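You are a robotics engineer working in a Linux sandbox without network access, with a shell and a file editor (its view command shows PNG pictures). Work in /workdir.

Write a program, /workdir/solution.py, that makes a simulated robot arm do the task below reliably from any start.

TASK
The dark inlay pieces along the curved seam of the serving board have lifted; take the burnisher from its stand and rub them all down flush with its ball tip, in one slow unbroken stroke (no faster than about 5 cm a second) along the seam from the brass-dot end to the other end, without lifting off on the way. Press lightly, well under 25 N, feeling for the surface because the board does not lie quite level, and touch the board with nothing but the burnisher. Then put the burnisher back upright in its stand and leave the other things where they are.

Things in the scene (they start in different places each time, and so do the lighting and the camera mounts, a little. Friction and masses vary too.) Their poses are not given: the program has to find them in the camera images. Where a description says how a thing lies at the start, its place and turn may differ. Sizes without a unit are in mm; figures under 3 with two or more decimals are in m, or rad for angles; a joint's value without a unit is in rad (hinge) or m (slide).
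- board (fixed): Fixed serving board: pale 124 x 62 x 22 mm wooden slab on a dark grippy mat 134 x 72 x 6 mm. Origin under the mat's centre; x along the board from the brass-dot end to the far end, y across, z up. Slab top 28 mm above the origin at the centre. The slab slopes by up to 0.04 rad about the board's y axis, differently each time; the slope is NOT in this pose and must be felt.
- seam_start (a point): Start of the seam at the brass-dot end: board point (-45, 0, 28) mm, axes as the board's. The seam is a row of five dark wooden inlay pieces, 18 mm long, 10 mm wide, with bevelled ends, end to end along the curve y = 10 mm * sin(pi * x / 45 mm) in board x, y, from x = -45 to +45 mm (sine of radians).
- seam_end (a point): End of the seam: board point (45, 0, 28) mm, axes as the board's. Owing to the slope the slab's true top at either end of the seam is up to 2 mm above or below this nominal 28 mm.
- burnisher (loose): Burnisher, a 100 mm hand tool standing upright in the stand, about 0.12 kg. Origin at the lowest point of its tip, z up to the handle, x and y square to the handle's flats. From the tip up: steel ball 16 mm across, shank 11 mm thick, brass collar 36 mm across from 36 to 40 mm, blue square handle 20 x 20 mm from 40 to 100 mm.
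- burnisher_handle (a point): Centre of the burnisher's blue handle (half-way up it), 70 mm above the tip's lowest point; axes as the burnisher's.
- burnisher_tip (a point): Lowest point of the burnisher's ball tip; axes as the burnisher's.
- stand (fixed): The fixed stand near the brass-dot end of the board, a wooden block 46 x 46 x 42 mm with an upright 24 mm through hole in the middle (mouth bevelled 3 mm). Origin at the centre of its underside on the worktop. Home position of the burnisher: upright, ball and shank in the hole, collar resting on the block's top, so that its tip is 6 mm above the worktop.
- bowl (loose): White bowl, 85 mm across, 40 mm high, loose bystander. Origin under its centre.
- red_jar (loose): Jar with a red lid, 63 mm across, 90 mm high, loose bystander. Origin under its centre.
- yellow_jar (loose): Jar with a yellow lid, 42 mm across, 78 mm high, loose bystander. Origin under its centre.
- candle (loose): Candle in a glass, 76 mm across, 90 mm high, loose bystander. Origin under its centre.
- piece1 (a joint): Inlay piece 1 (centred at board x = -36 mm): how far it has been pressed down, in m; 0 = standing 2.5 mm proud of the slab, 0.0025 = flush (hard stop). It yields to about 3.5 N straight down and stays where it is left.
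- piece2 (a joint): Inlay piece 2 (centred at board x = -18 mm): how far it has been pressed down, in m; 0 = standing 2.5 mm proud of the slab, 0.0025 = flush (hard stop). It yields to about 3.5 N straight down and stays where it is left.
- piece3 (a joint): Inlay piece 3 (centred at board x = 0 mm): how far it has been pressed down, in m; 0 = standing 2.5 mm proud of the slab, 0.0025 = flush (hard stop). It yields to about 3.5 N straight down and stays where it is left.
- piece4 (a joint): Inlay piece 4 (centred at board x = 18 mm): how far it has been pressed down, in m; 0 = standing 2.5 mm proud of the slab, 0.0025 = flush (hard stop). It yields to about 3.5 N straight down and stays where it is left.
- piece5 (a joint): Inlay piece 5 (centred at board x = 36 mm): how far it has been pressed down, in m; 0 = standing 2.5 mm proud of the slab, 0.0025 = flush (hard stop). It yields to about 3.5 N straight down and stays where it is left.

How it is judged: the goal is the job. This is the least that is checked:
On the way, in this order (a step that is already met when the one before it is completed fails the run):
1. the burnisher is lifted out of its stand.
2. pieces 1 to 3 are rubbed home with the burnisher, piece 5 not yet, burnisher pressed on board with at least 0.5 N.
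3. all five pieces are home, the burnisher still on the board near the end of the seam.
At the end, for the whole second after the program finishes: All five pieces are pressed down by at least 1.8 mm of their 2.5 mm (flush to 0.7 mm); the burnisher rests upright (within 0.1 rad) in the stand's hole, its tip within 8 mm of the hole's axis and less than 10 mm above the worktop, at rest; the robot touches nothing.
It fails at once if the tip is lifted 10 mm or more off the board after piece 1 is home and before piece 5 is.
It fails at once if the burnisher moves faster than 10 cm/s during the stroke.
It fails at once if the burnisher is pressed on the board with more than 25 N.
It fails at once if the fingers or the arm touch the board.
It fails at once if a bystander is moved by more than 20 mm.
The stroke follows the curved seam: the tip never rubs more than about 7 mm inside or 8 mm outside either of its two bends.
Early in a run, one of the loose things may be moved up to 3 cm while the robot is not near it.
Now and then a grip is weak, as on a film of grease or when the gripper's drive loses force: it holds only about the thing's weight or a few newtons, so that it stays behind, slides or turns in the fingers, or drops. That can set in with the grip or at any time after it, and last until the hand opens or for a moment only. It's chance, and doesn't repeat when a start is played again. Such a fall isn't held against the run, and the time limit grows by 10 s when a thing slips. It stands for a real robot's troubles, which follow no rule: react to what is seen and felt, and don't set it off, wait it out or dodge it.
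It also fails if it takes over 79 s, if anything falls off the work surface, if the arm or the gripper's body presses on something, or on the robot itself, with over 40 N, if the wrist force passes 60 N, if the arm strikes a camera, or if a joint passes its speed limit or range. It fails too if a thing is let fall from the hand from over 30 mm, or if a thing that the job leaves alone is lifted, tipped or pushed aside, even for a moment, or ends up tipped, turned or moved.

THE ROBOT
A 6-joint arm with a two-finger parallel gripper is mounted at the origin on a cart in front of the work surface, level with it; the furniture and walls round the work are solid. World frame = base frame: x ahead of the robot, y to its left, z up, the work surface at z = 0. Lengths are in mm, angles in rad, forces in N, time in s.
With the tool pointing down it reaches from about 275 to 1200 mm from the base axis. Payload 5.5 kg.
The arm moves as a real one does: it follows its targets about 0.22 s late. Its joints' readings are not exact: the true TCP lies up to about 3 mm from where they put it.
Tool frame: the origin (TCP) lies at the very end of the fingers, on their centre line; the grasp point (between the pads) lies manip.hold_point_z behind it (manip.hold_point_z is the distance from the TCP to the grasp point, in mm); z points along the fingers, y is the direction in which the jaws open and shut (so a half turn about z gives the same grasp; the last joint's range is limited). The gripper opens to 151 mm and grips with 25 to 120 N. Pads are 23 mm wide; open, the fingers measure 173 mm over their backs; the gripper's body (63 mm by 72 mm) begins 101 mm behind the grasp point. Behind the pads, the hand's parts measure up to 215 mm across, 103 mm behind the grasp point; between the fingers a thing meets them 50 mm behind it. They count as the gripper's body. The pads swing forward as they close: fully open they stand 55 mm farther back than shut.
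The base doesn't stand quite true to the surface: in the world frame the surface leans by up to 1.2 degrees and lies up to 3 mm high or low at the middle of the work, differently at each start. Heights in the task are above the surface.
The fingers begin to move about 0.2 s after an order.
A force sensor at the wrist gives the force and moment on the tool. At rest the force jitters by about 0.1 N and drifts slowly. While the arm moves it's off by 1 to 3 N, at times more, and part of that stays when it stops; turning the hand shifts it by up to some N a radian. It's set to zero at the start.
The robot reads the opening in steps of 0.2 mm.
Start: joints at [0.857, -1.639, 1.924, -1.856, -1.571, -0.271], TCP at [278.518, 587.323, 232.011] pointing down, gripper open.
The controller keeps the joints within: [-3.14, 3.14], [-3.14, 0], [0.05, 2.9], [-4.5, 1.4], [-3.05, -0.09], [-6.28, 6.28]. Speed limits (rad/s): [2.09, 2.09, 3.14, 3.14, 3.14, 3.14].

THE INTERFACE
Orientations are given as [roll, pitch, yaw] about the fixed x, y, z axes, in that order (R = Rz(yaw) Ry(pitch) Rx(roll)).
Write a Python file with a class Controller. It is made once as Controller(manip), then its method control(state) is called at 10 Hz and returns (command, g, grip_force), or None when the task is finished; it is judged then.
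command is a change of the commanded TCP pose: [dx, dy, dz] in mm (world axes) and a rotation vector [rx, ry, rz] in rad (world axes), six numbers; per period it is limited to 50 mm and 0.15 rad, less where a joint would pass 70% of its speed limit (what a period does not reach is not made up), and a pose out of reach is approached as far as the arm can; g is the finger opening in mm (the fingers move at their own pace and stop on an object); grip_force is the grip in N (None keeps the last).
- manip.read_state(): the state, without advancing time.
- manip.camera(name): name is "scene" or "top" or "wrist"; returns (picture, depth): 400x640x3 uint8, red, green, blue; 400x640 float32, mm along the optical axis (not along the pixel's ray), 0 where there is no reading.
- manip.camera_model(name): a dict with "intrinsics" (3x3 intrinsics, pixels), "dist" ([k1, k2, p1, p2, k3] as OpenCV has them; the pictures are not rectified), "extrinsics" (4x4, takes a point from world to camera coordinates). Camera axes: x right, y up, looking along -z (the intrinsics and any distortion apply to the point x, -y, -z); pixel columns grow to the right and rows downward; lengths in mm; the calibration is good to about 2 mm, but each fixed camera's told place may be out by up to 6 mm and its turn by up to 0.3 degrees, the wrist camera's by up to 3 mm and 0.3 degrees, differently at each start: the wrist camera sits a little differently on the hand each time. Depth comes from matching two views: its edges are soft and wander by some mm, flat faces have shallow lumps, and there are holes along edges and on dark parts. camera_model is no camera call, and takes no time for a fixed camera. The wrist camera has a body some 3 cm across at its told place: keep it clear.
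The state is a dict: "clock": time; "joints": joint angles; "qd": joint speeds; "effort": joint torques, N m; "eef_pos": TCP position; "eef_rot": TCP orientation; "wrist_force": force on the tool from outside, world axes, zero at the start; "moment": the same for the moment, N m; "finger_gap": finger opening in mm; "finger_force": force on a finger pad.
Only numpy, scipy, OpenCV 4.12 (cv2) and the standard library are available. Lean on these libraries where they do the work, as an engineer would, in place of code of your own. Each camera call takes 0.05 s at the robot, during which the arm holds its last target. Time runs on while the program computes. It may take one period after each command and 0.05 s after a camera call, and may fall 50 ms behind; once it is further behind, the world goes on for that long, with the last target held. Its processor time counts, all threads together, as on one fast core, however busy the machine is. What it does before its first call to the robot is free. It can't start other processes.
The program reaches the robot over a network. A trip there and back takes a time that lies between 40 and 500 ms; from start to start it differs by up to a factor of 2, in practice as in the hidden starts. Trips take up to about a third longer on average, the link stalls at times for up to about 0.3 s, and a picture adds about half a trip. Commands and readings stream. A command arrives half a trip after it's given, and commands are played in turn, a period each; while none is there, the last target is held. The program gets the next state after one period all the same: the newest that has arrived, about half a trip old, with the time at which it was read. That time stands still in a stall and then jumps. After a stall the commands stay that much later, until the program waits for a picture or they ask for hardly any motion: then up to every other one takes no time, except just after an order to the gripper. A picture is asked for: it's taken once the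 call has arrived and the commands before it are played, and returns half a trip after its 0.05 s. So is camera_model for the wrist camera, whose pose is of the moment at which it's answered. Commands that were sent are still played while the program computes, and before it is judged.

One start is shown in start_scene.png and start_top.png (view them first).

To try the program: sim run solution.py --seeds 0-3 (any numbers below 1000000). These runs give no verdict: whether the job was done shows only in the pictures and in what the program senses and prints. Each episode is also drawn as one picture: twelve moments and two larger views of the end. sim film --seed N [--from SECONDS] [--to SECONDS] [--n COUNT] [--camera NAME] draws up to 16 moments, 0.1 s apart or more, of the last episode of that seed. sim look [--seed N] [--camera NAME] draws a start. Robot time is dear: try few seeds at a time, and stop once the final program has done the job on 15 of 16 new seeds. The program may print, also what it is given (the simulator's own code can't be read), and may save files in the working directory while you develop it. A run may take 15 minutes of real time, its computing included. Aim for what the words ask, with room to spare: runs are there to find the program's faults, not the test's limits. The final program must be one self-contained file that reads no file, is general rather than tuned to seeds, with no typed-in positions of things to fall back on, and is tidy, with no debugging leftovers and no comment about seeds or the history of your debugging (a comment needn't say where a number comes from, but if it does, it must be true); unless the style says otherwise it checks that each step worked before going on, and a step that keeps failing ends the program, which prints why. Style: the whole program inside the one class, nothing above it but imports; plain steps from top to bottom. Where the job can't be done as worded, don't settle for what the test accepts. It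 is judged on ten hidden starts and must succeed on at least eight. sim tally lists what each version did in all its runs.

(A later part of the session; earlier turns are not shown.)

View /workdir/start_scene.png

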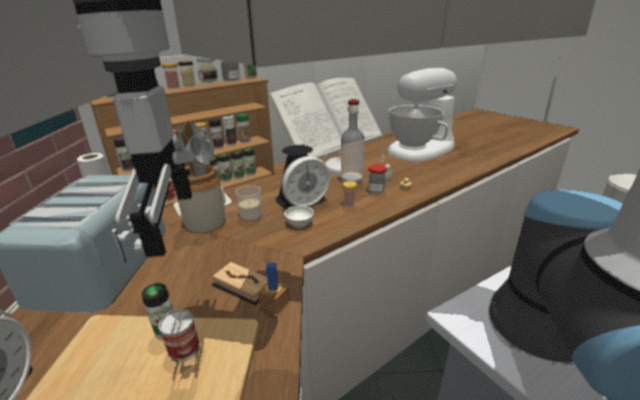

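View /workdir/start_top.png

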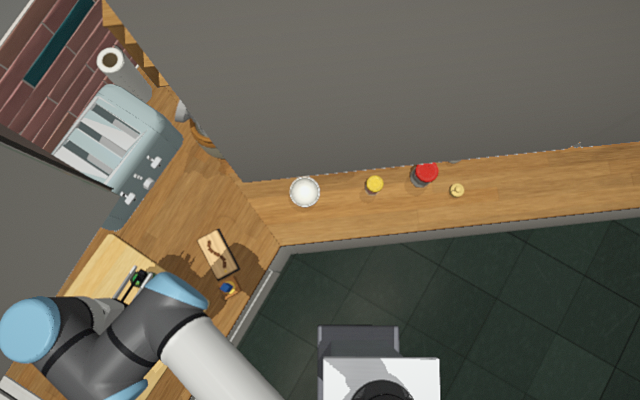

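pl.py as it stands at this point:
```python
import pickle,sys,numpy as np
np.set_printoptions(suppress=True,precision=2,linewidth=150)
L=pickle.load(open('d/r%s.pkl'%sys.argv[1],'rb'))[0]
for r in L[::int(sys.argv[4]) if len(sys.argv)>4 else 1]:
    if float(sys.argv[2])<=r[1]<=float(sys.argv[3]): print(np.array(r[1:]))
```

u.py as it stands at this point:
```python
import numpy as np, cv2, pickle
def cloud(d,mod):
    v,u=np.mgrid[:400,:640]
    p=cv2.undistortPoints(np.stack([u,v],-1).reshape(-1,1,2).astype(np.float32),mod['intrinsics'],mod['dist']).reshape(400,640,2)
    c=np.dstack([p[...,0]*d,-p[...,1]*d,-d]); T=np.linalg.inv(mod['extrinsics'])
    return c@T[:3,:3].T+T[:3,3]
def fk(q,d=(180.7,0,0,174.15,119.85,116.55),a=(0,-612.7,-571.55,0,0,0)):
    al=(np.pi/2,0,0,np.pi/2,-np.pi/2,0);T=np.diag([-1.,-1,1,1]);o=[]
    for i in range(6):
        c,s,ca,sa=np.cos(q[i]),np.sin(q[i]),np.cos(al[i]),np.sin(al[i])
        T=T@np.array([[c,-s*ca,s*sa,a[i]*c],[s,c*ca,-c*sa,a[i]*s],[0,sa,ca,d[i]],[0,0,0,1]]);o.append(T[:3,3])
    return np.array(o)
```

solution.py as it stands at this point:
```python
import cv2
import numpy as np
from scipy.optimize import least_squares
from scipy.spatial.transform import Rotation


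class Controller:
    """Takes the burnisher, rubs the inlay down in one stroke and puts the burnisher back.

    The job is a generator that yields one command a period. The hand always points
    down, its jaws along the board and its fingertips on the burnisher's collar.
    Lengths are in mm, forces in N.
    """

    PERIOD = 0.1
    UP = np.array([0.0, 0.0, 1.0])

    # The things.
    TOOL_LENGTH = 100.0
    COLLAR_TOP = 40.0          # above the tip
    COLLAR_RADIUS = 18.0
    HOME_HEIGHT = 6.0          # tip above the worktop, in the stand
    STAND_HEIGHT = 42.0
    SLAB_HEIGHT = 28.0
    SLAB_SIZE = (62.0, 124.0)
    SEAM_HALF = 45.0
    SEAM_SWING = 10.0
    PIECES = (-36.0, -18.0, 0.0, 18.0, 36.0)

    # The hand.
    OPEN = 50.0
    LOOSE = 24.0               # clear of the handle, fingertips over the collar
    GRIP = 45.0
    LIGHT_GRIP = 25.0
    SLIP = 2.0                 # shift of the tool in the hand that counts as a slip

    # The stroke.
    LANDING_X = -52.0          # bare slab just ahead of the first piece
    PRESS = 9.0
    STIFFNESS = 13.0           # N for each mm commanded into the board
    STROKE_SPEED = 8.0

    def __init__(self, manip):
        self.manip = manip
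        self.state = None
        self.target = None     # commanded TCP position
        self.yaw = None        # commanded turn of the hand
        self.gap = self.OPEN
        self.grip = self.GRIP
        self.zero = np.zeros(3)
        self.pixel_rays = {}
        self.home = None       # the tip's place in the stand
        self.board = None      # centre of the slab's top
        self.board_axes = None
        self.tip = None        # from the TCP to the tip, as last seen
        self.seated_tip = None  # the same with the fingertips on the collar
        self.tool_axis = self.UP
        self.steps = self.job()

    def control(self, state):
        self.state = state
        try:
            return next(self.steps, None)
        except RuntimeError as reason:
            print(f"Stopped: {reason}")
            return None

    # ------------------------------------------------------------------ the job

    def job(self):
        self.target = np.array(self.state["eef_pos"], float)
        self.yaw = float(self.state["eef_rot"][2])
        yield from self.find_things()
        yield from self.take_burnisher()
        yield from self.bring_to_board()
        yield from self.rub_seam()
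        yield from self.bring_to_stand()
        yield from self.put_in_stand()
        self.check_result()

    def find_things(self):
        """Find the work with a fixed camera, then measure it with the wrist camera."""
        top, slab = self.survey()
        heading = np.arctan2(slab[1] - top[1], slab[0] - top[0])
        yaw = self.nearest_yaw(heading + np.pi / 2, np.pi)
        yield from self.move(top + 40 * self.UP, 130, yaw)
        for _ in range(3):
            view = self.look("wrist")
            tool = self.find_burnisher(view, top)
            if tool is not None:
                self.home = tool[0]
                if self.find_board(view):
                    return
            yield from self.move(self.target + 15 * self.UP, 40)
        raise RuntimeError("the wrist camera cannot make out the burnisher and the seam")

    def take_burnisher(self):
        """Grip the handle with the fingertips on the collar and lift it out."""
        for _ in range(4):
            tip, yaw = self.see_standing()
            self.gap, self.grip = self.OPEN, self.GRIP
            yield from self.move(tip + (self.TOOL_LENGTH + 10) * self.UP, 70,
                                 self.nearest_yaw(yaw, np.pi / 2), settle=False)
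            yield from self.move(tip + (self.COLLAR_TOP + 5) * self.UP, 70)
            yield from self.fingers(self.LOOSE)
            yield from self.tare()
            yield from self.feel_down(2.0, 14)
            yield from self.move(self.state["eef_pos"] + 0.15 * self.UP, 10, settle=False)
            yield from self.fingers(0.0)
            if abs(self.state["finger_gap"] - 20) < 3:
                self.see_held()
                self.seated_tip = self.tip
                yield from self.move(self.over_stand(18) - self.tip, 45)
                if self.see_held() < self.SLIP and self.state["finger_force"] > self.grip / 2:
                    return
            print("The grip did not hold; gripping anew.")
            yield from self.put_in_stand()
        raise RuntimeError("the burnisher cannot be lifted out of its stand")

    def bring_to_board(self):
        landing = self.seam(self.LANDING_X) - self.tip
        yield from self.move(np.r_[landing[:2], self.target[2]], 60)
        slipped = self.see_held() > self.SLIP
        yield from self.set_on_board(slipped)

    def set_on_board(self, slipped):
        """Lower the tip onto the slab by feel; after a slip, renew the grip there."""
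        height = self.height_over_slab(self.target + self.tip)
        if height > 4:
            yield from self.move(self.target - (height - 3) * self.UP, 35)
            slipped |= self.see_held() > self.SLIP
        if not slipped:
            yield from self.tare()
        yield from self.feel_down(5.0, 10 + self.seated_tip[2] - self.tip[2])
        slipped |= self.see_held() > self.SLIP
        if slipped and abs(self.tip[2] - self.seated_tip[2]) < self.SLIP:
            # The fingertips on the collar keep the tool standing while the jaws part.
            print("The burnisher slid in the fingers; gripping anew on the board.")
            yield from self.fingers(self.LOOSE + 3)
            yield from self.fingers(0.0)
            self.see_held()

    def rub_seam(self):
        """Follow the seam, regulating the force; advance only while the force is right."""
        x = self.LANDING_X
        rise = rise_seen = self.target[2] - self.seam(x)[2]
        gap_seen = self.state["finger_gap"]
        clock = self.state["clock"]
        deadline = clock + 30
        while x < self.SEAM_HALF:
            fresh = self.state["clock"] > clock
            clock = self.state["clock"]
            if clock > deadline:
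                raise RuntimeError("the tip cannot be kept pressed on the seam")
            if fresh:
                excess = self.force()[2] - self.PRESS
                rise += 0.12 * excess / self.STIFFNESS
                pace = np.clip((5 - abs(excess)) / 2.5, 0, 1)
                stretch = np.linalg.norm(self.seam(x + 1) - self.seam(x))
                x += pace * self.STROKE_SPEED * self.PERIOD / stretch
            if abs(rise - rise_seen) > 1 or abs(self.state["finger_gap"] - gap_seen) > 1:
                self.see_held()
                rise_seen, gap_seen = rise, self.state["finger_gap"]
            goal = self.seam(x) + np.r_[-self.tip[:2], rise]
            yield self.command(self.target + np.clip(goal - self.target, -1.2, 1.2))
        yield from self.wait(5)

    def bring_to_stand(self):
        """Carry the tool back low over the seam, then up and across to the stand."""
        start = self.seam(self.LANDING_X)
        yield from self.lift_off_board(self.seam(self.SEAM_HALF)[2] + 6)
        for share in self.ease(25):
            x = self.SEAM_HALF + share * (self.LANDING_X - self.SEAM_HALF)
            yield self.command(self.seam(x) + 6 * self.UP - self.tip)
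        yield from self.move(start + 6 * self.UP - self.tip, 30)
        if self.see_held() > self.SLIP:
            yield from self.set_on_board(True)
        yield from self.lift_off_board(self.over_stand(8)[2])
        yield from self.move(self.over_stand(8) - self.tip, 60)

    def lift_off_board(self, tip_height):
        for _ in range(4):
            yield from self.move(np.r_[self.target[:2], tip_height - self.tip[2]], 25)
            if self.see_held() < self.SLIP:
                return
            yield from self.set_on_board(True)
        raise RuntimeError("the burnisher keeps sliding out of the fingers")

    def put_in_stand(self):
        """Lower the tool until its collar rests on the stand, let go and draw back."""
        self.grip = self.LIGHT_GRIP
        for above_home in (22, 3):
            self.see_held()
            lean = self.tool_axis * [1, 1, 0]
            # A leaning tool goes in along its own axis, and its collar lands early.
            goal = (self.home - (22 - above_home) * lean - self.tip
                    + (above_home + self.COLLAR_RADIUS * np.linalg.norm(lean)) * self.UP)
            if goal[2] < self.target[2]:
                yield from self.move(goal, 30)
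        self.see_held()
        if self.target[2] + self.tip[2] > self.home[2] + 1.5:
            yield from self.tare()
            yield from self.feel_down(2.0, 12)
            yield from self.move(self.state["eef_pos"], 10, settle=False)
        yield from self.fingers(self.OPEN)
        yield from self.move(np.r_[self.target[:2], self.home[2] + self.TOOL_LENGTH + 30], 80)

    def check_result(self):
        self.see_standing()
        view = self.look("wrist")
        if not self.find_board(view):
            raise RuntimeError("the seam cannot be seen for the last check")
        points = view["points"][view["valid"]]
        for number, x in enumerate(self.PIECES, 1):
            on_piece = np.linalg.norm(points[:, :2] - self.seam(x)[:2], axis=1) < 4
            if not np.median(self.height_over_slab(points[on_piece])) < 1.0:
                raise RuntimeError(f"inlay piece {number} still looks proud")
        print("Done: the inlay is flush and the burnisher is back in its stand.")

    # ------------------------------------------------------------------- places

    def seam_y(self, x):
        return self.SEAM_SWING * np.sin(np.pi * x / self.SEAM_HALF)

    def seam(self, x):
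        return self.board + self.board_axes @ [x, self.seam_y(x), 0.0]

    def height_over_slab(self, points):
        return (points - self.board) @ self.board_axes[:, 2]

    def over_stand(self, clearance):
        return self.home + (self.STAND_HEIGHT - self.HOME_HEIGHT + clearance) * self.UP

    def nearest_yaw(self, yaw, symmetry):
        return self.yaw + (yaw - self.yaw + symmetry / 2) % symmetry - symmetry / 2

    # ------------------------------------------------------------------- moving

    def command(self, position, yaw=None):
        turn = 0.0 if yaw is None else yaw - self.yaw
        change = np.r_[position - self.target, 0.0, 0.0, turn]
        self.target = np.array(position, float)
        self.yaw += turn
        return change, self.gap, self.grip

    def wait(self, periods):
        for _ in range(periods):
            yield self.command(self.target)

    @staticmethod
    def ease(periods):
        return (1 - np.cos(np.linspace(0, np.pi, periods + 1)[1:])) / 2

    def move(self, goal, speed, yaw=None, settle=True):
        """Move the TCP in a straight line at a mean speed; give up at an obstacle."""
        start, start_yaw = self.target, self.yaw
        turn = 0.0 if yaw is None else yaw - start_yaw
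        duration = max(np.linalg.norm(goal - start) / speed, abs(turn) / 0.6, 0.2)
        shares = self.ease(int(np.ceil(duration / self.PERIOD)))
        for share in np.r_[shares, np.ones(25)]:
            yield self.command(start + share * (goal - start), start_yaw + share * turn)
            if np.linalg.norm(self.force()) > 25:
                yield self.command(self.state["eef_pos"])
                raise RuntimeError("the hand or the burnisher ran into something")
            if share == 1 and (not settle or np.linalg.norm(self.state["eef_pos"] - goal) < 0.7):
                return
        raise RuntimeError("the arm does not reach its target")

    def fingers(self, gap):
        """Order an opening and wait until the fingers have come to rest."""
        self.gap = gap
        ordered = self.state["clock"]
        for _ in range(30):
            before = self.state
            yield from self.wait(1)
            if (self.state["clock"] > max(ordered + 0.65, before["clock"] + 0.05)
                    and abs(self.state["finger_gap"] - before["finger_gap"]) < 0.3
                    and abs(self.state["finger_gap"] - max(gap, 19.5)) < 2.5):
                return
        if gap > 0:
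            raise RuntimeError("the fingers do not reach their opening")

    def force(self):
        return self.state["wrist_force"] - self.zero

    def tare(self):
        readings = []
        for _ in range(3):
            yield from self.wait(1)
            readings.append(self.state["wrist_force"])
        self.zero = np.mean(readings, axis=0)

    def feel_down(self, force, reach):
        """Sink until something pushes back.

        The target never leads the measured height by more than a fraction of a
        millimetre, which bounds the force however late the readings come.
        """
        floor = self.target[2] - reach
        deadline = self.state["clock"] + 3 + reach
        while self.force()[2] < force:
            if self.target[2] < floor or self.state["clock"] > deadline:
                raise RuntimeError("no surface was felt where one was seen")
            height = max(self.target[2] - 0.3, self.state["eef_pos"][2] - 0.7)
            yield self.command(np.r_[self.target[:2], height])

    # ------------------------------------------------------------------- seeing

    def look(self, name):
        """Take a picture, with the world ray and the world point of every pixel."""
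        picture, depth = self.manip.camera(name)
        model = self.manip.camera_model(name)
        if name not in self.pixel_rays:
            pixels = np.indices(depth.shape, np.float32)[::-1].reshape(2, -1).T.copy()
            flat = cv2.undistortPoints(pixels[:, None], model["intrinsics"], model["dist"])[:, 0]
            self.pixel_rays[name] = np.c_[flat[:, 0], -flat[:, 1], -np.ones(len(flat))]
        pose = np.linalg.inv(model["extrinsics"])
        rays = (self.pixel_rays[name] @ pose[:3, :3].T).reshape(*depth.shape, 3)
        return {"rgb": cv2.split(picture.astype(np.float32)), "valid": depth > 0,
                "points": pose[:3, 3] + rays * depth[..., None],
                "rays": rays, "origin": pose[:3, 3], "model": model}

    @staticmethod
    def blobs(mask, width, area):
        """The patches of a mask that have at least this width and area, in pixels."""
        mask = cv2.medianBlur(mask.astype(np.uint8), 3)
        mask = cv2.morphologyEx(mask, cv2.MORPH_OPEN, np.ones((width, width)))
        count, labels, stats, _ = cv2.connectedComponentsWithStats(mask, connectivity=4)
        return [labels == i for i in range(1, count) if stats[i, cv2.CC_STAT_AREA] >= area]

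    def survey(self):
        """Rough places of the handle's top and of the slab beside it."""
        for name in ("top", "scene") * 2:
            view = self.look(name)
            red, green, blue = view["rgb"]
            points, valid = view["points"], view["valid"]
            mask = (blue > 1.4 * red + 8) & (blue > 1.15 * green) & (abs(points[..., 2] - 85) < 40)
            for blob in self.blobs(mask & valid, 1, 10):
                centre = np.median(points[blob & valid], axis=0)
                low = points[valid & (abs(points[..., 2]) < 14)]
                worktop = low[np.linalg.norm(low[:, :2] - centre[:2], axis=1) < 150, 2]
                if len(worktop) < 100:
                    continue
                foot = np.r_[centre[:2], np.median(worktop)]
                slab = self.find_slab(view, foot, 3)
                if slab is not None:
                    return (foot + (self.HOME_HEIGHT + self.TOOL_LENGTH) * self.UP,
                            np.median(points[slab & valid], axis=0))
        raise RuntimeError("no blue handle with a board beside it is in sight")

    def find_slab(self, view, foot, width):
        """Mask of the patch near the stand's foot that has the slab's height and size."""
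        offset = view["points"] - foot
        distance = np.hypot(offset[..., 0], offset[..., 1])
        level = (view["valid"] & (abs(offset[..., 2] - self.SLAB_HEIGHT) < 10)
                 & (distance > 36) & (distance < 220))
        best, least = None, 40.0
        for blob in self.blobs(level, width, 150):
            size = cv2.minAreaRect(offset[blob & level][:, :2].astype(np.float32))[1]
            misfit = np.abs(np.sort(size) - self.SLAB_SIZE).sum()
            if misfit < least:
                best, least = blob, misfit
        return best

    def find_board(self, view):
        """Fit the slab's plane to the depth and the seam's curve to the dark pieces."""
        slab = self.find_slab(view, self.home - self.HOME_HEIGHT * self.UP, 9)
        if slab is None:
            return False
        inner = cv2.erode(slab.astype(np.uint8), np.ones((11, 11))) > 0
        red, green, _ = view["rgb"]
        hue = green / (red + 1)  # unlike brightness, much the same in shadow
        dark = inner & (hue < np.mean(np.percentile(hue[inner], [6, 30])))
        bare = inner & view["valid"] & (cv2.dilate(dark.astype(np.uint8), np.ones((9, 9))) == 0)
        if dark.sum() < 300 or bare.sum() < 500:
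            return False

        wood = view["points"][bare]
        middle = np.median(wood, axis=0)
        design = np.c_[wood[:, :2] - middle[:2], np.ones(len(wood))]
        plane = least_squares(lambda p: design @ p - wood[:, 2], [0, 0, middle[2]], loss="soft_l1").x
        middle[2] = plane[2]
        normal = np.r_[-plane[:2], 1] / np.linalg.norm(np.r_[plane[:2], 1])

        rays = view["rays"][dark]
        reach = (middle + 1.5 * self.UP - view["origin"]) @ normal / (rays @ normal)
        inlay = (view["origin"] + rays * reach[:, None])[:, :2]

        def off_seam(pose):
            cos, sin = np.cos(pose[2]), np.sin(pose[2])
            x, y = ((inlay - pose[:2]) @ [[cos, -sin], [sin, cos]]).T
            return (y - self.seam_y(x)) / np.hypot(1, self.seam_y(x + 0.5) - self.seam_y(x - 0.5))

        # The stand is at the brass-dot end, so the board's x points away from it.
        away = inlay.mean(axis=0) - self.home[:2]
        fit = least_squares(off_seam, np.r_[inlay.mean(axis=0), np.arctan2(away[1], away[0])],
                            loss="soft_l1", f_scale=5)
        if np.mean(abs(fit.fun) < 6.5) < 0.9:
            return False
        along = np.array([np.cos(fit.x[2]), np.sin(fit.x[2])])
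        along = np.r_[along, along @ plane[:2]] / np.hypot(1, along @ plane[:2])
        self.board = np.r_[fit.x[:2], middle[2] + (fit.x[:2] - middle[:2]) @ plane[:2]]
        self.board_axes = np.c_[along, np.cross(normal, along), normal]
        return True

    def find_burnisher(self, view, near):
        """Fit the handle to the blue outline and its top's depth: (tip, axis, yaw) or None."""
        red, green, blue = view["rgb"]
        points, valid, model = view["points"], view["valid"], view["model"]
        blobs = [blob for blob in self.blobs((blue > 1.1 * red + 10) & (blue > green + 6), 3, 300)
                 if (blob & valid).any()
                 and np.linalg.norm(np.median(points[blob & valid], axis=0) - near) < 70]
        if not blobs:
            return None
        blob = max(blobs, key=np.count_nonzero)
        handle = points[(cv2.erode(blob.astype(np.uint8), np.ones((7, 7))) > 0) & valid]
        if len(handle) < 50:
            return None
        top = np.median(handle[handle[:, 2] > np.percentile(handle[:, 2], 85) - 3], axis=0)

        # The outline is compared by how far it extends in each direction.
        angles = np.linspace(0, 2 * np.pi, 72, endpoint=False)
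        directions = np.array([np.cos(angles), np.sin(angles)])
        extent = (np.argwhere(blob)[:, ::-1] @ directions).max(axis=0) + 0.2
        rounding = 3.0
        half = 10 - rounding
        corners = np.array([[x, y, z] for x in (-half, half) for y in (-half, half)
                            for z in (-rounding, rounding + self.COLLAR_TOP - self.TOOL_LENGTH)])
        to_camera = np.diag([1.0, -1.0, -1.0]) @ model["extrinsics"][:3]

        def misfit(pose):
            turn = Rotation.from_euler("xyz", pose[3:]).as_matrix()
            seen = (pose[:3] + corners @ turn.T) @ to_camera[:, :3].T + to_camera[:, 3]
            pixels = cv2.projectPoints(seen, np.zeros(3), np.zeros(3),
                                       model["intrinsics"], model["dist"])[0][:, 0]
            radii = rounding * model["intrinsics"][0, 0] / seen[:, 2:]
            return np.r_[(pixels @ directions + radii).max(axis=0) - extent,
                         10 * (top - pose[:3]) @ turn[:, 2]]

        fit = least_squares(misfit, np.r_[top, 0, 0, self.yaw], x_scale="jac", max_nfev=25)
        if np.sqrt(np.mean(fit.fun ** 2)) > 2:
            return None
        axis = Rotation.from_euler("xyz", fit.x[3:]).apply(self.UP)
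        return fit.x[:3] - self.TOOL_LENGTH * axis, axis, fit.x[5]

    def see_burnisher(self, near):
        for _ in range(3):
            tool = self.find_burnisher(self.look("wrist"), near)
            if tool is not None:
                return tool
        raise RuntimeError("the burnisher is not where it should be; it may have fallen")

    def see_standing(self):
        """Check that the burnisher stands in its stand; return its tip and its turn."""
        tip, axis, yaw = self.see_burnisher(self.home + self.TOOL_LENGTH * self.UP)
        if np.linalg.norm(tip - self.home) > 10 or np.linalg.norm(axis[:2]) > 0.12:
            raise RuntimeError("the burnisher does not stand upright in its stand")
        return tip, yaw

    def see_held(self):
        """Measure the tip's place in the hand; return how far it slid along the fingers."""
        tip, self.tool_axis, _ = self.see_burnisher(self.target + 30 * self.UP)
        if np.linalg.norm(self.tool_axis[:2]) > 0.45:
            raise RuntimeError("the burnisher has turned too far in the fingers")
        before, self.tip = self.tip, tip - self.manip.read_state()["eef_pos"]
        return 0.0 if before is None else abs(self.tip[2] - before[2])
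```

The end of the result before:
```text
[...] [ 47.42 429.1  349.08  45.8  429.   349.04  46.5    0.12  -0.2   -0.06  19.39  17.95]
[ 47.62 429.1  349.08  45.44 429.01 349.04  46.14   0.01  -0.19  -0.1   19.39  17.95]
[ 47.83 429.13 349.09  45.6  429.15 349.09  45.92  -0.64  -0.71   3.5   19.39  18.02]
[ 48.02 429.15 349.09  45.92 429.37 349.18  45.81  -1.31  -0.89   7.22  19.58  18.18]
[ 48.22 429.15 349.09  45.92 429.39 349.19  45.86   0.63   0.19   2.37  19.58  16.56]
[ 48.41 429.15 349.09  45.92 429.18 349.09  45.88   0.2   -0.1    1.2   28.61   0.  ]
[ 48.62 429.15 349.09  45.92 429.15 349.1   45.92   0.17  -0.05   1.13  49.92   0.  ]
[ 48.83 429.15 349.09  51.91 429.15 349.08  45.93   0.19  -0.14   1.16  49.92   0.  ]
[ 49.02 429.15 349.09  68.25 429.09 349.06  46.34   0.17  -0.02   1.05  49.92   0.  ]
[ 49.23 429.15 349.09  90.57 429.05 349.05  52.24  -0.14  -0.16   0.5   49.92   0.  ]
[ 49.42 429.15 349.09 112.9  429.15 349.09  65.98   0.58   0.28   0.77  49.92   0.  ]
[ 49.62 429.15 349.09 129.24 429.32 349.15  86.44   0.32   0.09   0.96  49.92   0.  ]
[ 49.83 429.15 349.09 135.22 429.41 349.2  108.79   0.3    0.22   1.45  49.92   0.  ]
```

```bash
cd /workdir; python3 pl.py 367_441 7.3 9.5; python3 pl.py 367_441 10.8 12.8;echo; python3 pl.py 429_349 41.8 43; cat > t2.py <<'E'
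from u import *;import glob
from scipy.optimize import least_squares
from scipy.spatial.transform import Rotation as R
np.set_printoptions(suppress=True,precision=3,linewidth=150)
N={'364':(-.016,-.004),'409':(-.003,.019),'416':(.015,.005),'430':(.002,.017)}
data=[]
a=np.linspace(0,2*np.pi,72,endpoint=False);D=np.array([np.cos(a),np.sin(a)])
items=[(pickle.load(open(f,'rb'))['w1'],N[f[3:6]]) for f in sorted(glob.glob('d/q*'))]
c=pickle.load(open('d/c.pkl','rb'));items+=[(c[k][:3],N['416']) for k in (0,1)]
for ((im,d),mod,st),n in items:
    P=cloud(d,mod);r,g,b=im.astype(float).transpose(2,0,1)
    m=((b>1.1*r+10)&(b>g+6)).astype(np.uint8);m[:,:280]=0;m[:,370:]=0;m[:140]=0
    m=cv2.morphologyEx(cv2.medianBlur(m,3),cv2.MORPH_OPEN,np.ones((3,3)));_,l,s,_=cv2.connectedComponentsWithStats(m);m=l==1+s[1:,4].argmax()
    Q=P[(cv2.erode(m.astype(np.uint8),np.ones((7,7)))>0)&(d>0)];top=np.median(Q[Q[:,2]>np.percentile(Q[:,2],85)-3],0)
    data.append((mod,top,(np.argwhere(m)[:,::-1]@D).max(0),R.from_rotvec([n[1],-n[0],0]),st['eef_rot'][2]))
def sup(mod,p,rot,rv,rt,rb,L):
    t=np.linspace(0,np.pi/2,6);V=[]
    for sx in(-1,1):
      for sy in(-1,1):
        for u in t:
          for ins,z in [(rt*(1-np.cos(w)),-rt*(1-np.sin(w))) for w in t]+[(rb*(1-np.cos(w)),-L+rb*(1-np.sin(w))) for w in t]:
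            V.append([sx*(10-rv+(rv-ins)*np.cos(u)),sy*(10-rv+(rv-ins)*np.sin(u)),z])
    E=mod['extrinsics'];c=((rot.apply(V)+p)@E[:3,:3].T+E[:3,3])*[1,-1,-1]
    return (cv2.projectPoints(c,np.zeros(3),np.zeros(3),mod['intrinsics'],mod['dist'])[0][:,0]@D).max(0)
def res(w):
    return np.concatenate([sup(mod,top+[w[4+3*i],w[5+3*i],0],rot*R.from_euler('z',y+w[6+3*i]),*w[:3],60)-e-w[3] for i,(mod,top,e,rot,y) in enumerate(data)])
f=least_squares(res,np.r_[3,3,3,.2,np.zeros(3*len(data))]);print(f.x[:4],f.fun.reshape(-1,72).std(1));print(f.x[4:].reshape(-1,3));print(f.fun.reshape(-1,72).mean(0).round(1))
E
python3 t2.py
```

```text
[  7.36 368.29 442.37  48.33 368.29 442.38  49.03   0.15  -0.16   0.08  24.     0.  ]
[  7.44 368.29 442.37  48.2  368.3  442.37  48.9    0.06  -0.19  -0.    24.     0.  ]
[  7.55 368.29 442.37  48.05 368.3  442.37  48.75   0.06  -0.14   0.1   24.     0.  ]
[  7.64 368.29 442.37  47.92 368.3  442.37  48.62  -0.02   0.02   0.02  24.     0.  ]
[  7.76 368.29 442.37  47.75 368.31 442.37  48.45   0.14  -0.22   0.17  24.     0.2 ]
[  7.86 368.32 442.39  48.14 368.34 442.41  48.38  -0.64  -0.56   2.73  24.     1.41]
[  7.93 368.34 442.41  48.53 368.4  442.46  48.35  -0.93  -0.54   3.96  24.     2.03]
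[  8.05 368.34 442.41  48.53 368.51 442.52  48.31  -1.08  -0.9    5.93  24.     3.02]
[  8.16 368.34 442.41  48.53 368.58 442.57  48.3   -1.19  -0.89   6.17  24.     3.17]
[  8.23 368.34 442.41  48.53 368.56 442.55  48.34  -0.43  -0.28   3.88  24.     1.98]
[  8.36 368.34 442.41  48.53 368.48 442.5   48.44   0.38   0.36   0.34  24.     0.21]
[  8.46 368.34 442.41  48.53 368.6  442.58  48.65  -3.76  -2.86  15.17  19.2   25.53]
[  8.56 368.34 442.41  48.53 368.76 442.67  48.9    0.39   0.26   4.28  18.62  46.11]
[  8.66 368.34 442.41  48.53 368.75 442.67  48.91   0.55   0.46   3.91  18.62  45.89]
[  8.76 368.34 442.41  48.53 368.55 442.53  48.73   0.41   0.21   1.53  19.78   6.06]
[  8.84 368.34 442.39  49.32 368.53 442.53  48.7    0.35   0.19   1.35  19.97   3.69]
[  9.3  368.34 442.33  51.64 368.54 442.53  48.7    0.38   0.18   1.37  19.97   3.56]
[  9.41 368.34 442.25  55.35 368.53 442.53  48.74   0.36   0.25   0.7   19.97   3.2 ]
[ 10.81 368.35 441.13 102.82 368.42 441.19 101.91   0.16  -0.23  -0.58  19.78   3.57]
[ 10.91 368.35 441.13 102.82 368.43 441.18 102.45   0.09   0.08  -0.37  19.78   3.57]
[ 12.02 368.35 441.13 102.82 368.36 441.13 102.81   0.19   0.11  -0.4   19.78   3.57]
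[ 12.13 368.35 441.13 102.82 368.58 441.27 103.06   0.38  -0.02   2.15  17.66  26.74]
[ 12.23 368.35 441.13 102.82 368.57 441.23 103.04   0.37   0.21  -1.38  19.2   10.41]
[ 12.3  368.35 441.13 102.82 368.38 441.14 102.85  -0.14  -0.22  -0.18  29.38   0.  ]
[ 12.43 368.35 441.13 102.82 368.36 441.14 102.83  -0.04  -0.05  -0.04  48.96   0.  ]
[ 12.52 368.35 441.13 102.82 368.36 441.13 102.82  -0.04  -0.11  -0.12  49.92   0.  ]
[ 12.63 368.35 441.13 105.98 368.36 441.13 102.83   0.02  -0.14  -0.08  49.92   0.  ]
[ 12.72 368.35 441.13 114.28 368.35 441.14 102.83   0.01  -0.07  -0.05  49.92   0.  ]

[ 41.83 428.42 349.1   90.42 429.72 350.01  90.37  -0.42  -0.19  -0.28  18.62  47.67]
[ 41.92 428.43 349.11  89.6  428.92 349.48  90.35  -0.23   0.23  -0.05  18.62  47.67]
[ 42.29 428.46 349.12  87.23 428.35 349.08  90.33  -0.23   0.11   0.09  18.62  47.67]
[ 42.39 428.5  349.15  83.7  428.35 349.07  90.28  -0.12   0.03   0.19  18.62  47.67]
[ 42.49 428.55 349.17  79.53 428.37 349.07  89.88   0.05   0.13   0.24  18.62  45.13]
[ 42.58 428.6  349.2   75.37 428.41 349.1   88.94   0.03   0.12   0.43  19.39  20.97]
[ 42.68 428.64 349.23  71.84 428.44 349.12  86.59  -0.17  -0.37   0.17  19.39  17.99]
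[ 42.79 428.67 349.24  69.47 428.48 349.14  83.15  -0.35   0.06   0.16  19.39  17.95]
[ 42.9  428.68 349.25  68.65 428.5  349.16  79.13   0.12  -0.17   0.03  19.39  17.95]
[ 42.98 428.68 349.25  68.65 428.51 349.17  76.05  -0.15  -0.13  -0.05  19.39  17.95]
[3.704 2.441 5.221 0.562] [0.24  0.233 0.192 0.213 0.136 0.15 ]
[[ 0.799 -1.837  0.012]
 [ 1.124 -2.192 -0.221]
 [ 1.113 -1.503 -0.073]
 [ 1.02  -2.355 -0.263]
 [ 0.917 -1.505  0.005]
 [ 0.941 -1.85   0.025]]
[ 0.4  0.1  0.  -0.1 -0.1 -0.1 -0.1  0.   0.1  0.2  0.1  0.  -0.  -0.1 -0.  -0.   0.   0.1  0.2  0.  -0.1 -0.1 -0.1 -0.1 -0.  -0.   0.   0.1  0.
 -0.1 -0.1 -0.2 -0.2 -0.2 -0.2 -0.1  0.2 -0.   0.2  0.1  0.1  0.1  0.1  0.1  0.2  0.2  0.1  0.1  0.  -0.  -0.   0.   0.1  0.   0.  -0.1 -0.2 -0.2
 -0.2 -0.2 -0.1 -0.1  0.   0.1  0.  -0.  -0.1 -0.1 -0.  -0.   0.   0.1]
```

```bash
cd /workdir; cat >> t2.py <<'E'
def sup2(mod,p,rot,rt,rb):
    V=np.array([[x*(10-r),y*(10-r),z,r] for x in(-1,1) for y in(-1,1) for r,z in((rt,-rt),(rb,rb-60))])
    E=mod['extrinsics'];c=((rot.apply(V[:,:3])+p)@E[:3,:3].T+E[:3,3])*[1,-1,-1]
    return (cv2.projectPoints(c,np.zeros(3),np.zeros(3),mod['intrinsics'],mod['dist'])[0][:,0]@D+V[:,3:]*mod['intrinsics'][0,0]/c[:,2:]).max(0)
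def res(w):
    return np.concatenate([sup2(mod,top+[w[3+3*i],w[4+3*i],0],rot*R.from_euler('z',y+w[5+3*i]),*w[:2])-e-w[2] for i,(mod,top,e,rot,y) in enumerate(data)])
f=least_squares(res,np.r_[3,3,.2,np.zeros(3*len(data))]);print(f.x[:3],f.fun.reshape(-1,72).std(1))
E
python3 t2.py | tail -1
python3 - <<'E'
s=open('solution.py').read()
def rep(a,b):
    global s
    assert s.count(a)==1,a
    s=s.replace(a,b)
def between(a,b,new):
    global s
    s=s[:s.index(a)]+new+s[s.index(b):]
rep("    GRIP = 45.0\n    LIGHT_GRIP = 25.0\n","    GRIP = 30.0\n")
rep("        self.grip = self.GRIP\n","")
rep("        self.grip = self.LIGHT_GRIP\n","")
rep("return change, self.gap, self.grip","return change, self.gap, self.GRIP")
between("    def take_burnisher","    def rub_seam",'''    def take_burnisher(self):
        """Grip the handle with the fingertips on the collar and lift it out."""
        for _ in range(4):
            tip, yaw = self.see_standing()
            yield from self.move(tip + (self.TOOL_LENGTH + 10) * self.UP, 70,
                                 self.nearest_yaw(yaw, np.pi / 2), settle=False)
            height = self.COLLAR_TOP + 6 if self.seated_tip is None else 2 - self.seated_tip[2]
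            yield from self.move(tip + height * self.UP, 70)
            yield from self.fingers(self.LOOSE)
            yield from self.tare()
            yield from self.feel_down(2.0, 14)
            yield from self.ease_off()
            yield from self.clasp()
            self.see_held()
            self.seated_tip = self.tip
            if self.grip_is_firm():
                yield from self.move(self.over_stand(16) - self.tip, 45)
                if not self.slipped():
                    return
            print("The grip did not hold; gripping anew in the stand.")
            yield from self.put_in_stand()
        raise RuntimeError("the burnisher cannot be lifted out of its stand")

    def bring_to_board(self):
        landing = self.seam(self.LANDING_X) - self.tip
        yield from self.move(np.r_[landing[:2], self.target[2]], 60)
        yield from self.set_on_board(self.slipped())

    def set_on_board(self, slipped):
        """Lower the tip onto the slab by feel; after a slip, renew the grip there."""
        height = self.height_over_slab(self.target + self.tip)
        if height > 4:
            yield from self.move(self.target - (height - 3) * self.UP, 35)
            slipped |= self.slipped()
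        if not slipped:
            yield from self.tare()
        yield from self.feel_down(5.0, 10 + self.seated_tip[2] - self.tip[2])
        slipped |= self.slipped()
        seated = abs(self.tip[2] - self.seated_tip[2]) < 1.5 and np.linalg.norm(self.lean) < 0.12
        if slipped and seated:
            # The fingertips on the collar keep the tool standing while the jaws part.
            print("The grip did not hold; gripping anew on the board.")
            yield from self.ease_off()
            yield from self.fingers(self.LOOSE + 3)
            yield from self.clasp()
            self.see_held()

''')
rep('''        for _ in range(4):
            yield from self.move(np.r_[self.target[:2], tip_height - self.tip[2]], 25)
            if self.see_held() < self.SLIP:
                return
            yield from self.set_on_board(True)
''','''        if not self.grip_is_firm():
            yield from self.set_on_board(True)
        for _ in range(3):
            yield from self.move(np.r_[self.target[:2], tip_height - self.tip[2]], 25)
            if self.see_held() < self.SLIP:
                return
            yield from self.set_on_board(True)
''')
rep("            lean = self.tool_axis * [1, 1, 0]\n","")
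rep("(22 - above_home) * lean","(22 - above_home) * self.lean")
rep("np.linalg.norm(lean)","np.linalg.norm(self.lean)")
rep("        self.tool_axis = self.UP\n","        self.lean = None       # level part of the tool's axis\n")
between("    def check_result","    # ------------------------------------------------------------------- places",'''    def check_result(self):
        """See that the burnisher stands and that no piece rises over the wood round it."""
        self.see_standing()
        view = self.look("wrist")
        points = view["points"][view["valid"]]
        height = self.height_over_slab(points)
        for number, x in enumerate(self.PIECES, 1):
            distance = np.linalg.norm(points - self.seam(x), axis=1)
            around = (distance > 11) & (distance < 17)
            if not np.median(height[distance < 5]) - np.median(height[around]) < 0.7:
                raise RuntimeError(f"inlay piece {number} does not look flush")
        print("Done: the inlay is flush and the burnisher is back in its stand.")

''')
between("    def fingers","    def force",'''    def fingers(self, gap):
        """Order an opening and wait until the fingers have reached it."""
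        self.gap = gap
        for _ in range(30):
            yield from self.wait(1)
            if abs(self.state["finger_gap"] - gap) < 1:
                return
        raise RuntimeError("the fingers do not reach their opening")

    def clasp(self):
        """Shut the fingers gradually, so that they do not knock on the collar."""
        for self.gap in np.arange(self.gap - 1.5, 16, -1.5):
            yield from self.wait(1)
        self.gap = 0.0
        ordered = self.state["clock"]
        while self.state["clock"] < ordered + 0.55:
            yield from self.wait(1)

    def grip_is_firm(self):
        return abs(self.state["finger_gap"] - 20) < 3 and self.state["finger_force"] > self.GRIP / 2

''')
rep('''            yield self.command(np.r_[self.target[:2], height])
''','''            yield self.command(np.r_[self.target[:2], height])

    def ease_off(self):
        """Take the load off a contact without leaving it."""
        yield self.command(np.r_[self.target[:2], self.state["eef_pos"][2] + 0.15])
        yield from self.wait(1)
''')
rep('''        model = self.manip.camera_model(name)
''','''        model = self.manip.camera_model(name)
        self.state = self.manip.read_state()
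''')
between("        # The outline is compared","        to_camera =",'''        # Outlines are compared by how far they extend in each direction. The handle's
        # edges are rounded, so its model is the hull of a ball in each corner.
        angles = np.linspace(0, 2 * np.pi, 72, endpoint=False)
        directions = np.array([np.cos(angles), np.sin(angles)])
        extent = (np.argwhere(blob)[:, ::-1] @ directions).max(axis=0) - BIAS
        rounding = np.repeat([[RT], [RB]], 4, axis=0)
        signs = np.array([[x, y, z] for z in (1, -1) for x in (1, -1) for y in (1, -1)])
        corners = signs * (self.HANDLE / 2 - rounding) - self.HANDLE / 2 * self.UP
''')
rep("    COLLAR_TOP =","    HANDLE = np.array([20.0, 20.0, 60.0])\n    COLLAR_TOP =")
rep('abs(self.state["finger_gap"] - 20) < 3 and self.state["finger_force"] > self.GRIP / 2','(abs(self.state["finger_gap"] - self.HANDLE[1]) < 3\n                and self.state["finger_force"] > self.GRIP / 2)')
s=s[:s.index("        tip, self.tool_axis, _")]+'''        tip, axis, _ = self.see_burnisher(self.target + 30 * self.UP)
        self.lean = axis * [1, 1, 0]
        if np.linalg.norm(self.lean) > 0.45:
            raise RuntimeError("the burnisher has turned too far in the fingers")
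        before, self.tip = self.tip, tip - self.state["eef_pos"]
        return 0.0 if before is None else abs(self.tip[2] - before[2])

    def slipped(self):
        return self.see_held() > self.SLIP or not self.grip_is_firm()
'''
open('solution.py','w').write(s)
E
```

```text
[3.523 3.853 0.552] [0.234 0.235 0.189 0.211 0.133 0.15 ]
```

```bash
cd /workdir; sed -i 's/ - BIAS/ + 0.55/; s/rounding = np.repeat.*/rounding = 3.6/' solution.py
cat > t3.py <<'E'
from u import *;import glob,time
from solution import Controller
N={'364':(-.016,-.004),'409':(-.003,.019),'416':(.015,.005),'430':(.002,.017)}
class M:
    def camera(s,n):return s.o[0]
    def camera_model(s,n):return s.o[1]
    def read_state(s):return s.o[2]
for f in sorted(glob.glob('d/q*')):
    m=M();m.o=pickle.load(open(f,'rb'))['w1'];c=Controller(m);c.yaw=m.o[2]['eef_rot'][2]
    t=c.find_burnisher(c.look('wrist'),m.o[2]['eef_pos']-[0,0,30]);print(t[0].round(1),(t[1][:2]+N[f[3:6]]).round(3))
o=pickle.load(open('d/p0.pkl','rb'))
for k in('top','scene'):
    m.o=(*o[k],o['st']);print(Controller(m).survey())
E
python3 t3.py
cat > inj.py <<'E'
    def set_on_board(s,sl): yield from super().set_on_board(True)
    def lift_off_board(s,h):
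        if not hasattr(s,'once'):
            s.once=1; yield from s.set_on_board(True)
        yield from super().lift_off_board(h)
E
(cat solution.py; echo "SAVE=0;VERB=1"; cat wrap.py inj.py) > dev.py; sim run dev.py --seeds 5,6
```

```text
[367.5 444.5   6. ] [-0.01   0.004]
[408.2 408.4   5.4] [-0.001 -0.002]
[418.2 378.8   1.9] [-0.    -0.007]
[428.8 351.8   5.1] [-0.011  0.006]
(array([364.50417345, 388.96068603, 106.81948308]), array([442.38270965, 451.3607789 ,  26.78052305]))
(array([364.64574897, 387.45766003, 105.48976251]), array([441.2263949 , 446.32359565,  25.91441019]))
seed 5: stopped at 11.25 s: the program stopped with an error, or used up its computing time (11.25 s, 0.13 s of it while the program computed)
  peaks (forces smoothed over 0.04 s; joint_speed as a share of its limit): {'wrist_N': 6.79, 'joint_speed': 0.33}
  printed:
    Traceback (most recent call last):
      File "/workdir/dev.py", line 502, in control
        r=super().control(st)
      File "/workdir/dev.py", line 62, in control
        return next(self.steps, None)
      File "/workdir/dev.py", line 73, in job
        yield from self.take_burnisher()
      File "/workdir/dev.py", line 496, in w
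        yield from f()
      File "/workdir/dev.py", line 109, in take_burnisher
        self.see_held()
        ~~~~~~~~~~~~~^^
      File "/workdir/dev.py", line 515, in see_held
        if VERB or r>.8: print('  held %.1f'%s.state['clock'],s.tip.round(1),s.tool_axis[:2].round(3),'slid %.1f gap %.1f ff %.0f'%(r,s.state['finger_gap'],s.state['finger_force']))
                                                                             ^^^^^^^^^^^
    AttributeError: 'Controller' object has no attribute 'tool_axis'
    == find_things 0.0-3.1 Fz -0.7..1.2 ff 0..0 
seed 6: stopped at 13.86 s: the program stopped with an error, or used up its computing time (13.86 s, 0.12 s of it while the program computed)
  peaks (forces smoothed over 0.04 s; joint_speed as a share of its limit): {'wrist_N': 6.43, 'joint_speed': 0.33}
  printed:
    Traceback (most recent call last):
      File "/workdir/dev.py", line 502, in control
        r=super().control(st)
      File "/workdir/dev.py", line 62, in control
        return next(self.steps, None)
      File "/workdir/dev.py", line 73, in job
        yield from self.take_burnisher()
      File "/workdir/dev.py", line 496, in w
        yield from f()
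      File "/workdir/dev.py", line 109, in take_burnisher
        self.see_held()
        ~~~~~~~~~~~~~^^
      File "/workdir/dev.py", line 515, in see_held
        if VERB or r>.8: print('  held %.1f'%s.state['clock'],s.tip.round(1),s.tool_axis[:2].round(3),'slid %.1f gap %.1f ff %.0f'%(r,s.state['finger_gap'],s.state['finger_force']))
                                                                             ^^^^^^^^^^^
    AttributeError: 'Controller' object has no attribute 'tool_axis'
    == find_things 0.0-3.2 Fz -0.8..1.3 ff 0..0 
seed 5 drawn, picture: /workdir/pics/film_10_5.png
seed 6 drawn, picture: /workdir/pics/film_10_6.png
2 run
```

```bash
cd /workdir; sed -i 's/tool_axis/lean/' wrap.py; (cat solution.py; echo "SAVE=0;VERB=1"; cat wrap.py inj.py) > dev.py; sim run dev.py --seeds 5,6
```

```text
seed 5: stopped at 53.53 s: the arm or the gripper's body pressed on something with over 40 N (arm forearm on wall_unit_r0_c0) (53.53 s, 0.11 s of it while the program computed)
  peaks (forces smoothed over 0.04 s; joint_speed as a share of its limit): {'wrist_N': 12.38, 'joint_speed': 0.33}
  printed:
    == find_things 0.0-3.1 Fz -0.4..0.7 ff 0..0 
      held 11.3 [  0.3   0.7 -42.4] [ 0.006 -0.033] slid 0.0 gap 19.0 ff 32
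      held 13.2 [  0.1   1.2 -45.3] [ 0.011 -0.042] slid 2.9 gap 18.8 ff 36
    The grip did not hold; gripping anew in the stand.
      held 13.6 [  0.2   1.3 -45.3] [ 0.01  -0.042] slid 0.0 gap 18.8 ff 36
      held 15.2 [  0.1   1.2 -45.2] [ 0.01  -0.041] slid 0.1 gap 18.8 ff 36
      held 16.6 [  0.1   1.2 -45.2] [ 0.011 -0.04 ] slid 0.0 gap 18.8 ff 36
    == put_in_stand 13.2-21.9 Fz -1.4..7.7 ff 0..38 
      held 28.9 [  0.2   1.  -42.4] [ 0.007 -0.028] slid 2.8 gap 19.2 ff 33
      held 30.8 [  0.2   1.2 -42.4] [ 0.007 -0.033] slid 0.0 gap 19.0 ff 32
    == take_burnisher 3.1-30.8 Fz -1.7..8.8 ff 0..38 
      held 32.6 [  0.2   1.1 -42.5] [ 0.007 -0.033] slid 0.0 gap 19.0 ff 32
      held 34.2 [  0.2   1.1 -42.5] [ 0.009 -0.031] slid 0.0 gap 19.0 ff 32
      held 37.0 [ -0.4   1.4 -42.4] [ 0.014 -0.035] slid 0.1 gap 19.0 ff 33
    The grip did not hold; gripping anew on the board.
      held 39.5 [  0.2   0.8 -42.8] [-0.015  0.059] slid 0.3 gap 19.8 ff 29
    == bring_to_board 30.8-39.5 Fz -1.7..9.0 ff 0..33 
seed 6: ran (60.58 s, 0.22 s of it while the program computed)
  peaks (forces smoothed over 0.04 s; joint_speed as a share of its limit): {'wrist_N': 11.93, 'joint_speed': 0.33}
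  printed:
    == find_things 0.0-3.2 Fz -0.9..1.2 ff 0..0 
      held 13.9 [  0.7   1.5 -39.2] [-0.003 -0.022] slid 0.0 gap 19.2 ff 30
      held 16.2 [  0.7   1.5 -39.2] [-0.003 -0.021] slid 0.0 gap 19.0 ff 30
    == take_burnisher 3.2-16.2 Fz -1.8..8.5 ff 0..30 
      held 18.1 [  0.9   1.1 -39.3] [-0.007 -0.013] slid 0.0 gap 19.0 ff 30
      held 19.7 [  0.6   0.8 -39.2] [-0.001 -0.007] slid 0.1 gap 19.0 ff 30
      held 22.6 [  0.4   0.7 -39.2] [ 0.002 -0.005] slid 0.0 gap 19.0 ff 31
    The grip did not hold; gripping anew on the board.
      held 24.9 [  0.6   1.3 -39.4] [0.004 0.009] slid 0.2 gap 19.2 ff 30
    == bring_to_board 16.2-24.9 Fz -1.6..8.5 ff 0..31 
    == rub_seam 24.9-39.9 Fz 2.5..11.6 ff 30..31 lead 0.22..0.88
      held 40.3 [  0.9   1.8 -39.4] [-0.002  0.003] slid 0.1 gap 19.2 ff 30
    The grip did not hold; gripping anew on the board.
      held 42.7 [  1.    1.3 -39.7] [0.01  0.057] slid 0.3 gap 20.0 ff 29
      held 44.0 [  1.    1.3 -39.7] [0.011 0.056] slid 0.0 gap 20.0 ff 29
      held 47.3 [  1.    1.2 -39.6] [0.011 0.059] slid 0.1 gap 20.0 ff 29
      held 48.8 [  1.1   1.2 -39.6] [0.01  0.059] slid 0.0 gap 20.0 ff 29
    == bring_to_stand 39.9-50.2 Fz -2.1..8.3 ff 0..30 
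      held 50.6 [  1.    1.6 -39.6] [0.011 0.051] slid 0.0 gap 20.0 ff 29
      held 52.3 [  0.9   1.6 -39.7] [0.012 0.051] slid 0.1 gap 20.0 ff 29
      held 53.8 [  0.9   1.6 -39.7] [0.012 0.051] slid 0.1 gap 20.0 ff 29
    == put_in_stand 50.2-58.4 Fz -1.7..6.4 ff 0..29 
    Done: the inlay is flush and the burnisher is back in its stand.
    end tip [-1.2  0.2  0.3] [ 0.022 -0.002] proud [0.02, 0.16, 0.21, 0.27, 0.06]
    tag 370_396 [464.079528   439.66998793  31.33411966]
seed 5 drawn, picture: /workdir/pics/film_12_5.png
seed 6 drawn, picture: /workdir/pics/film_12_6.png
2 run
```

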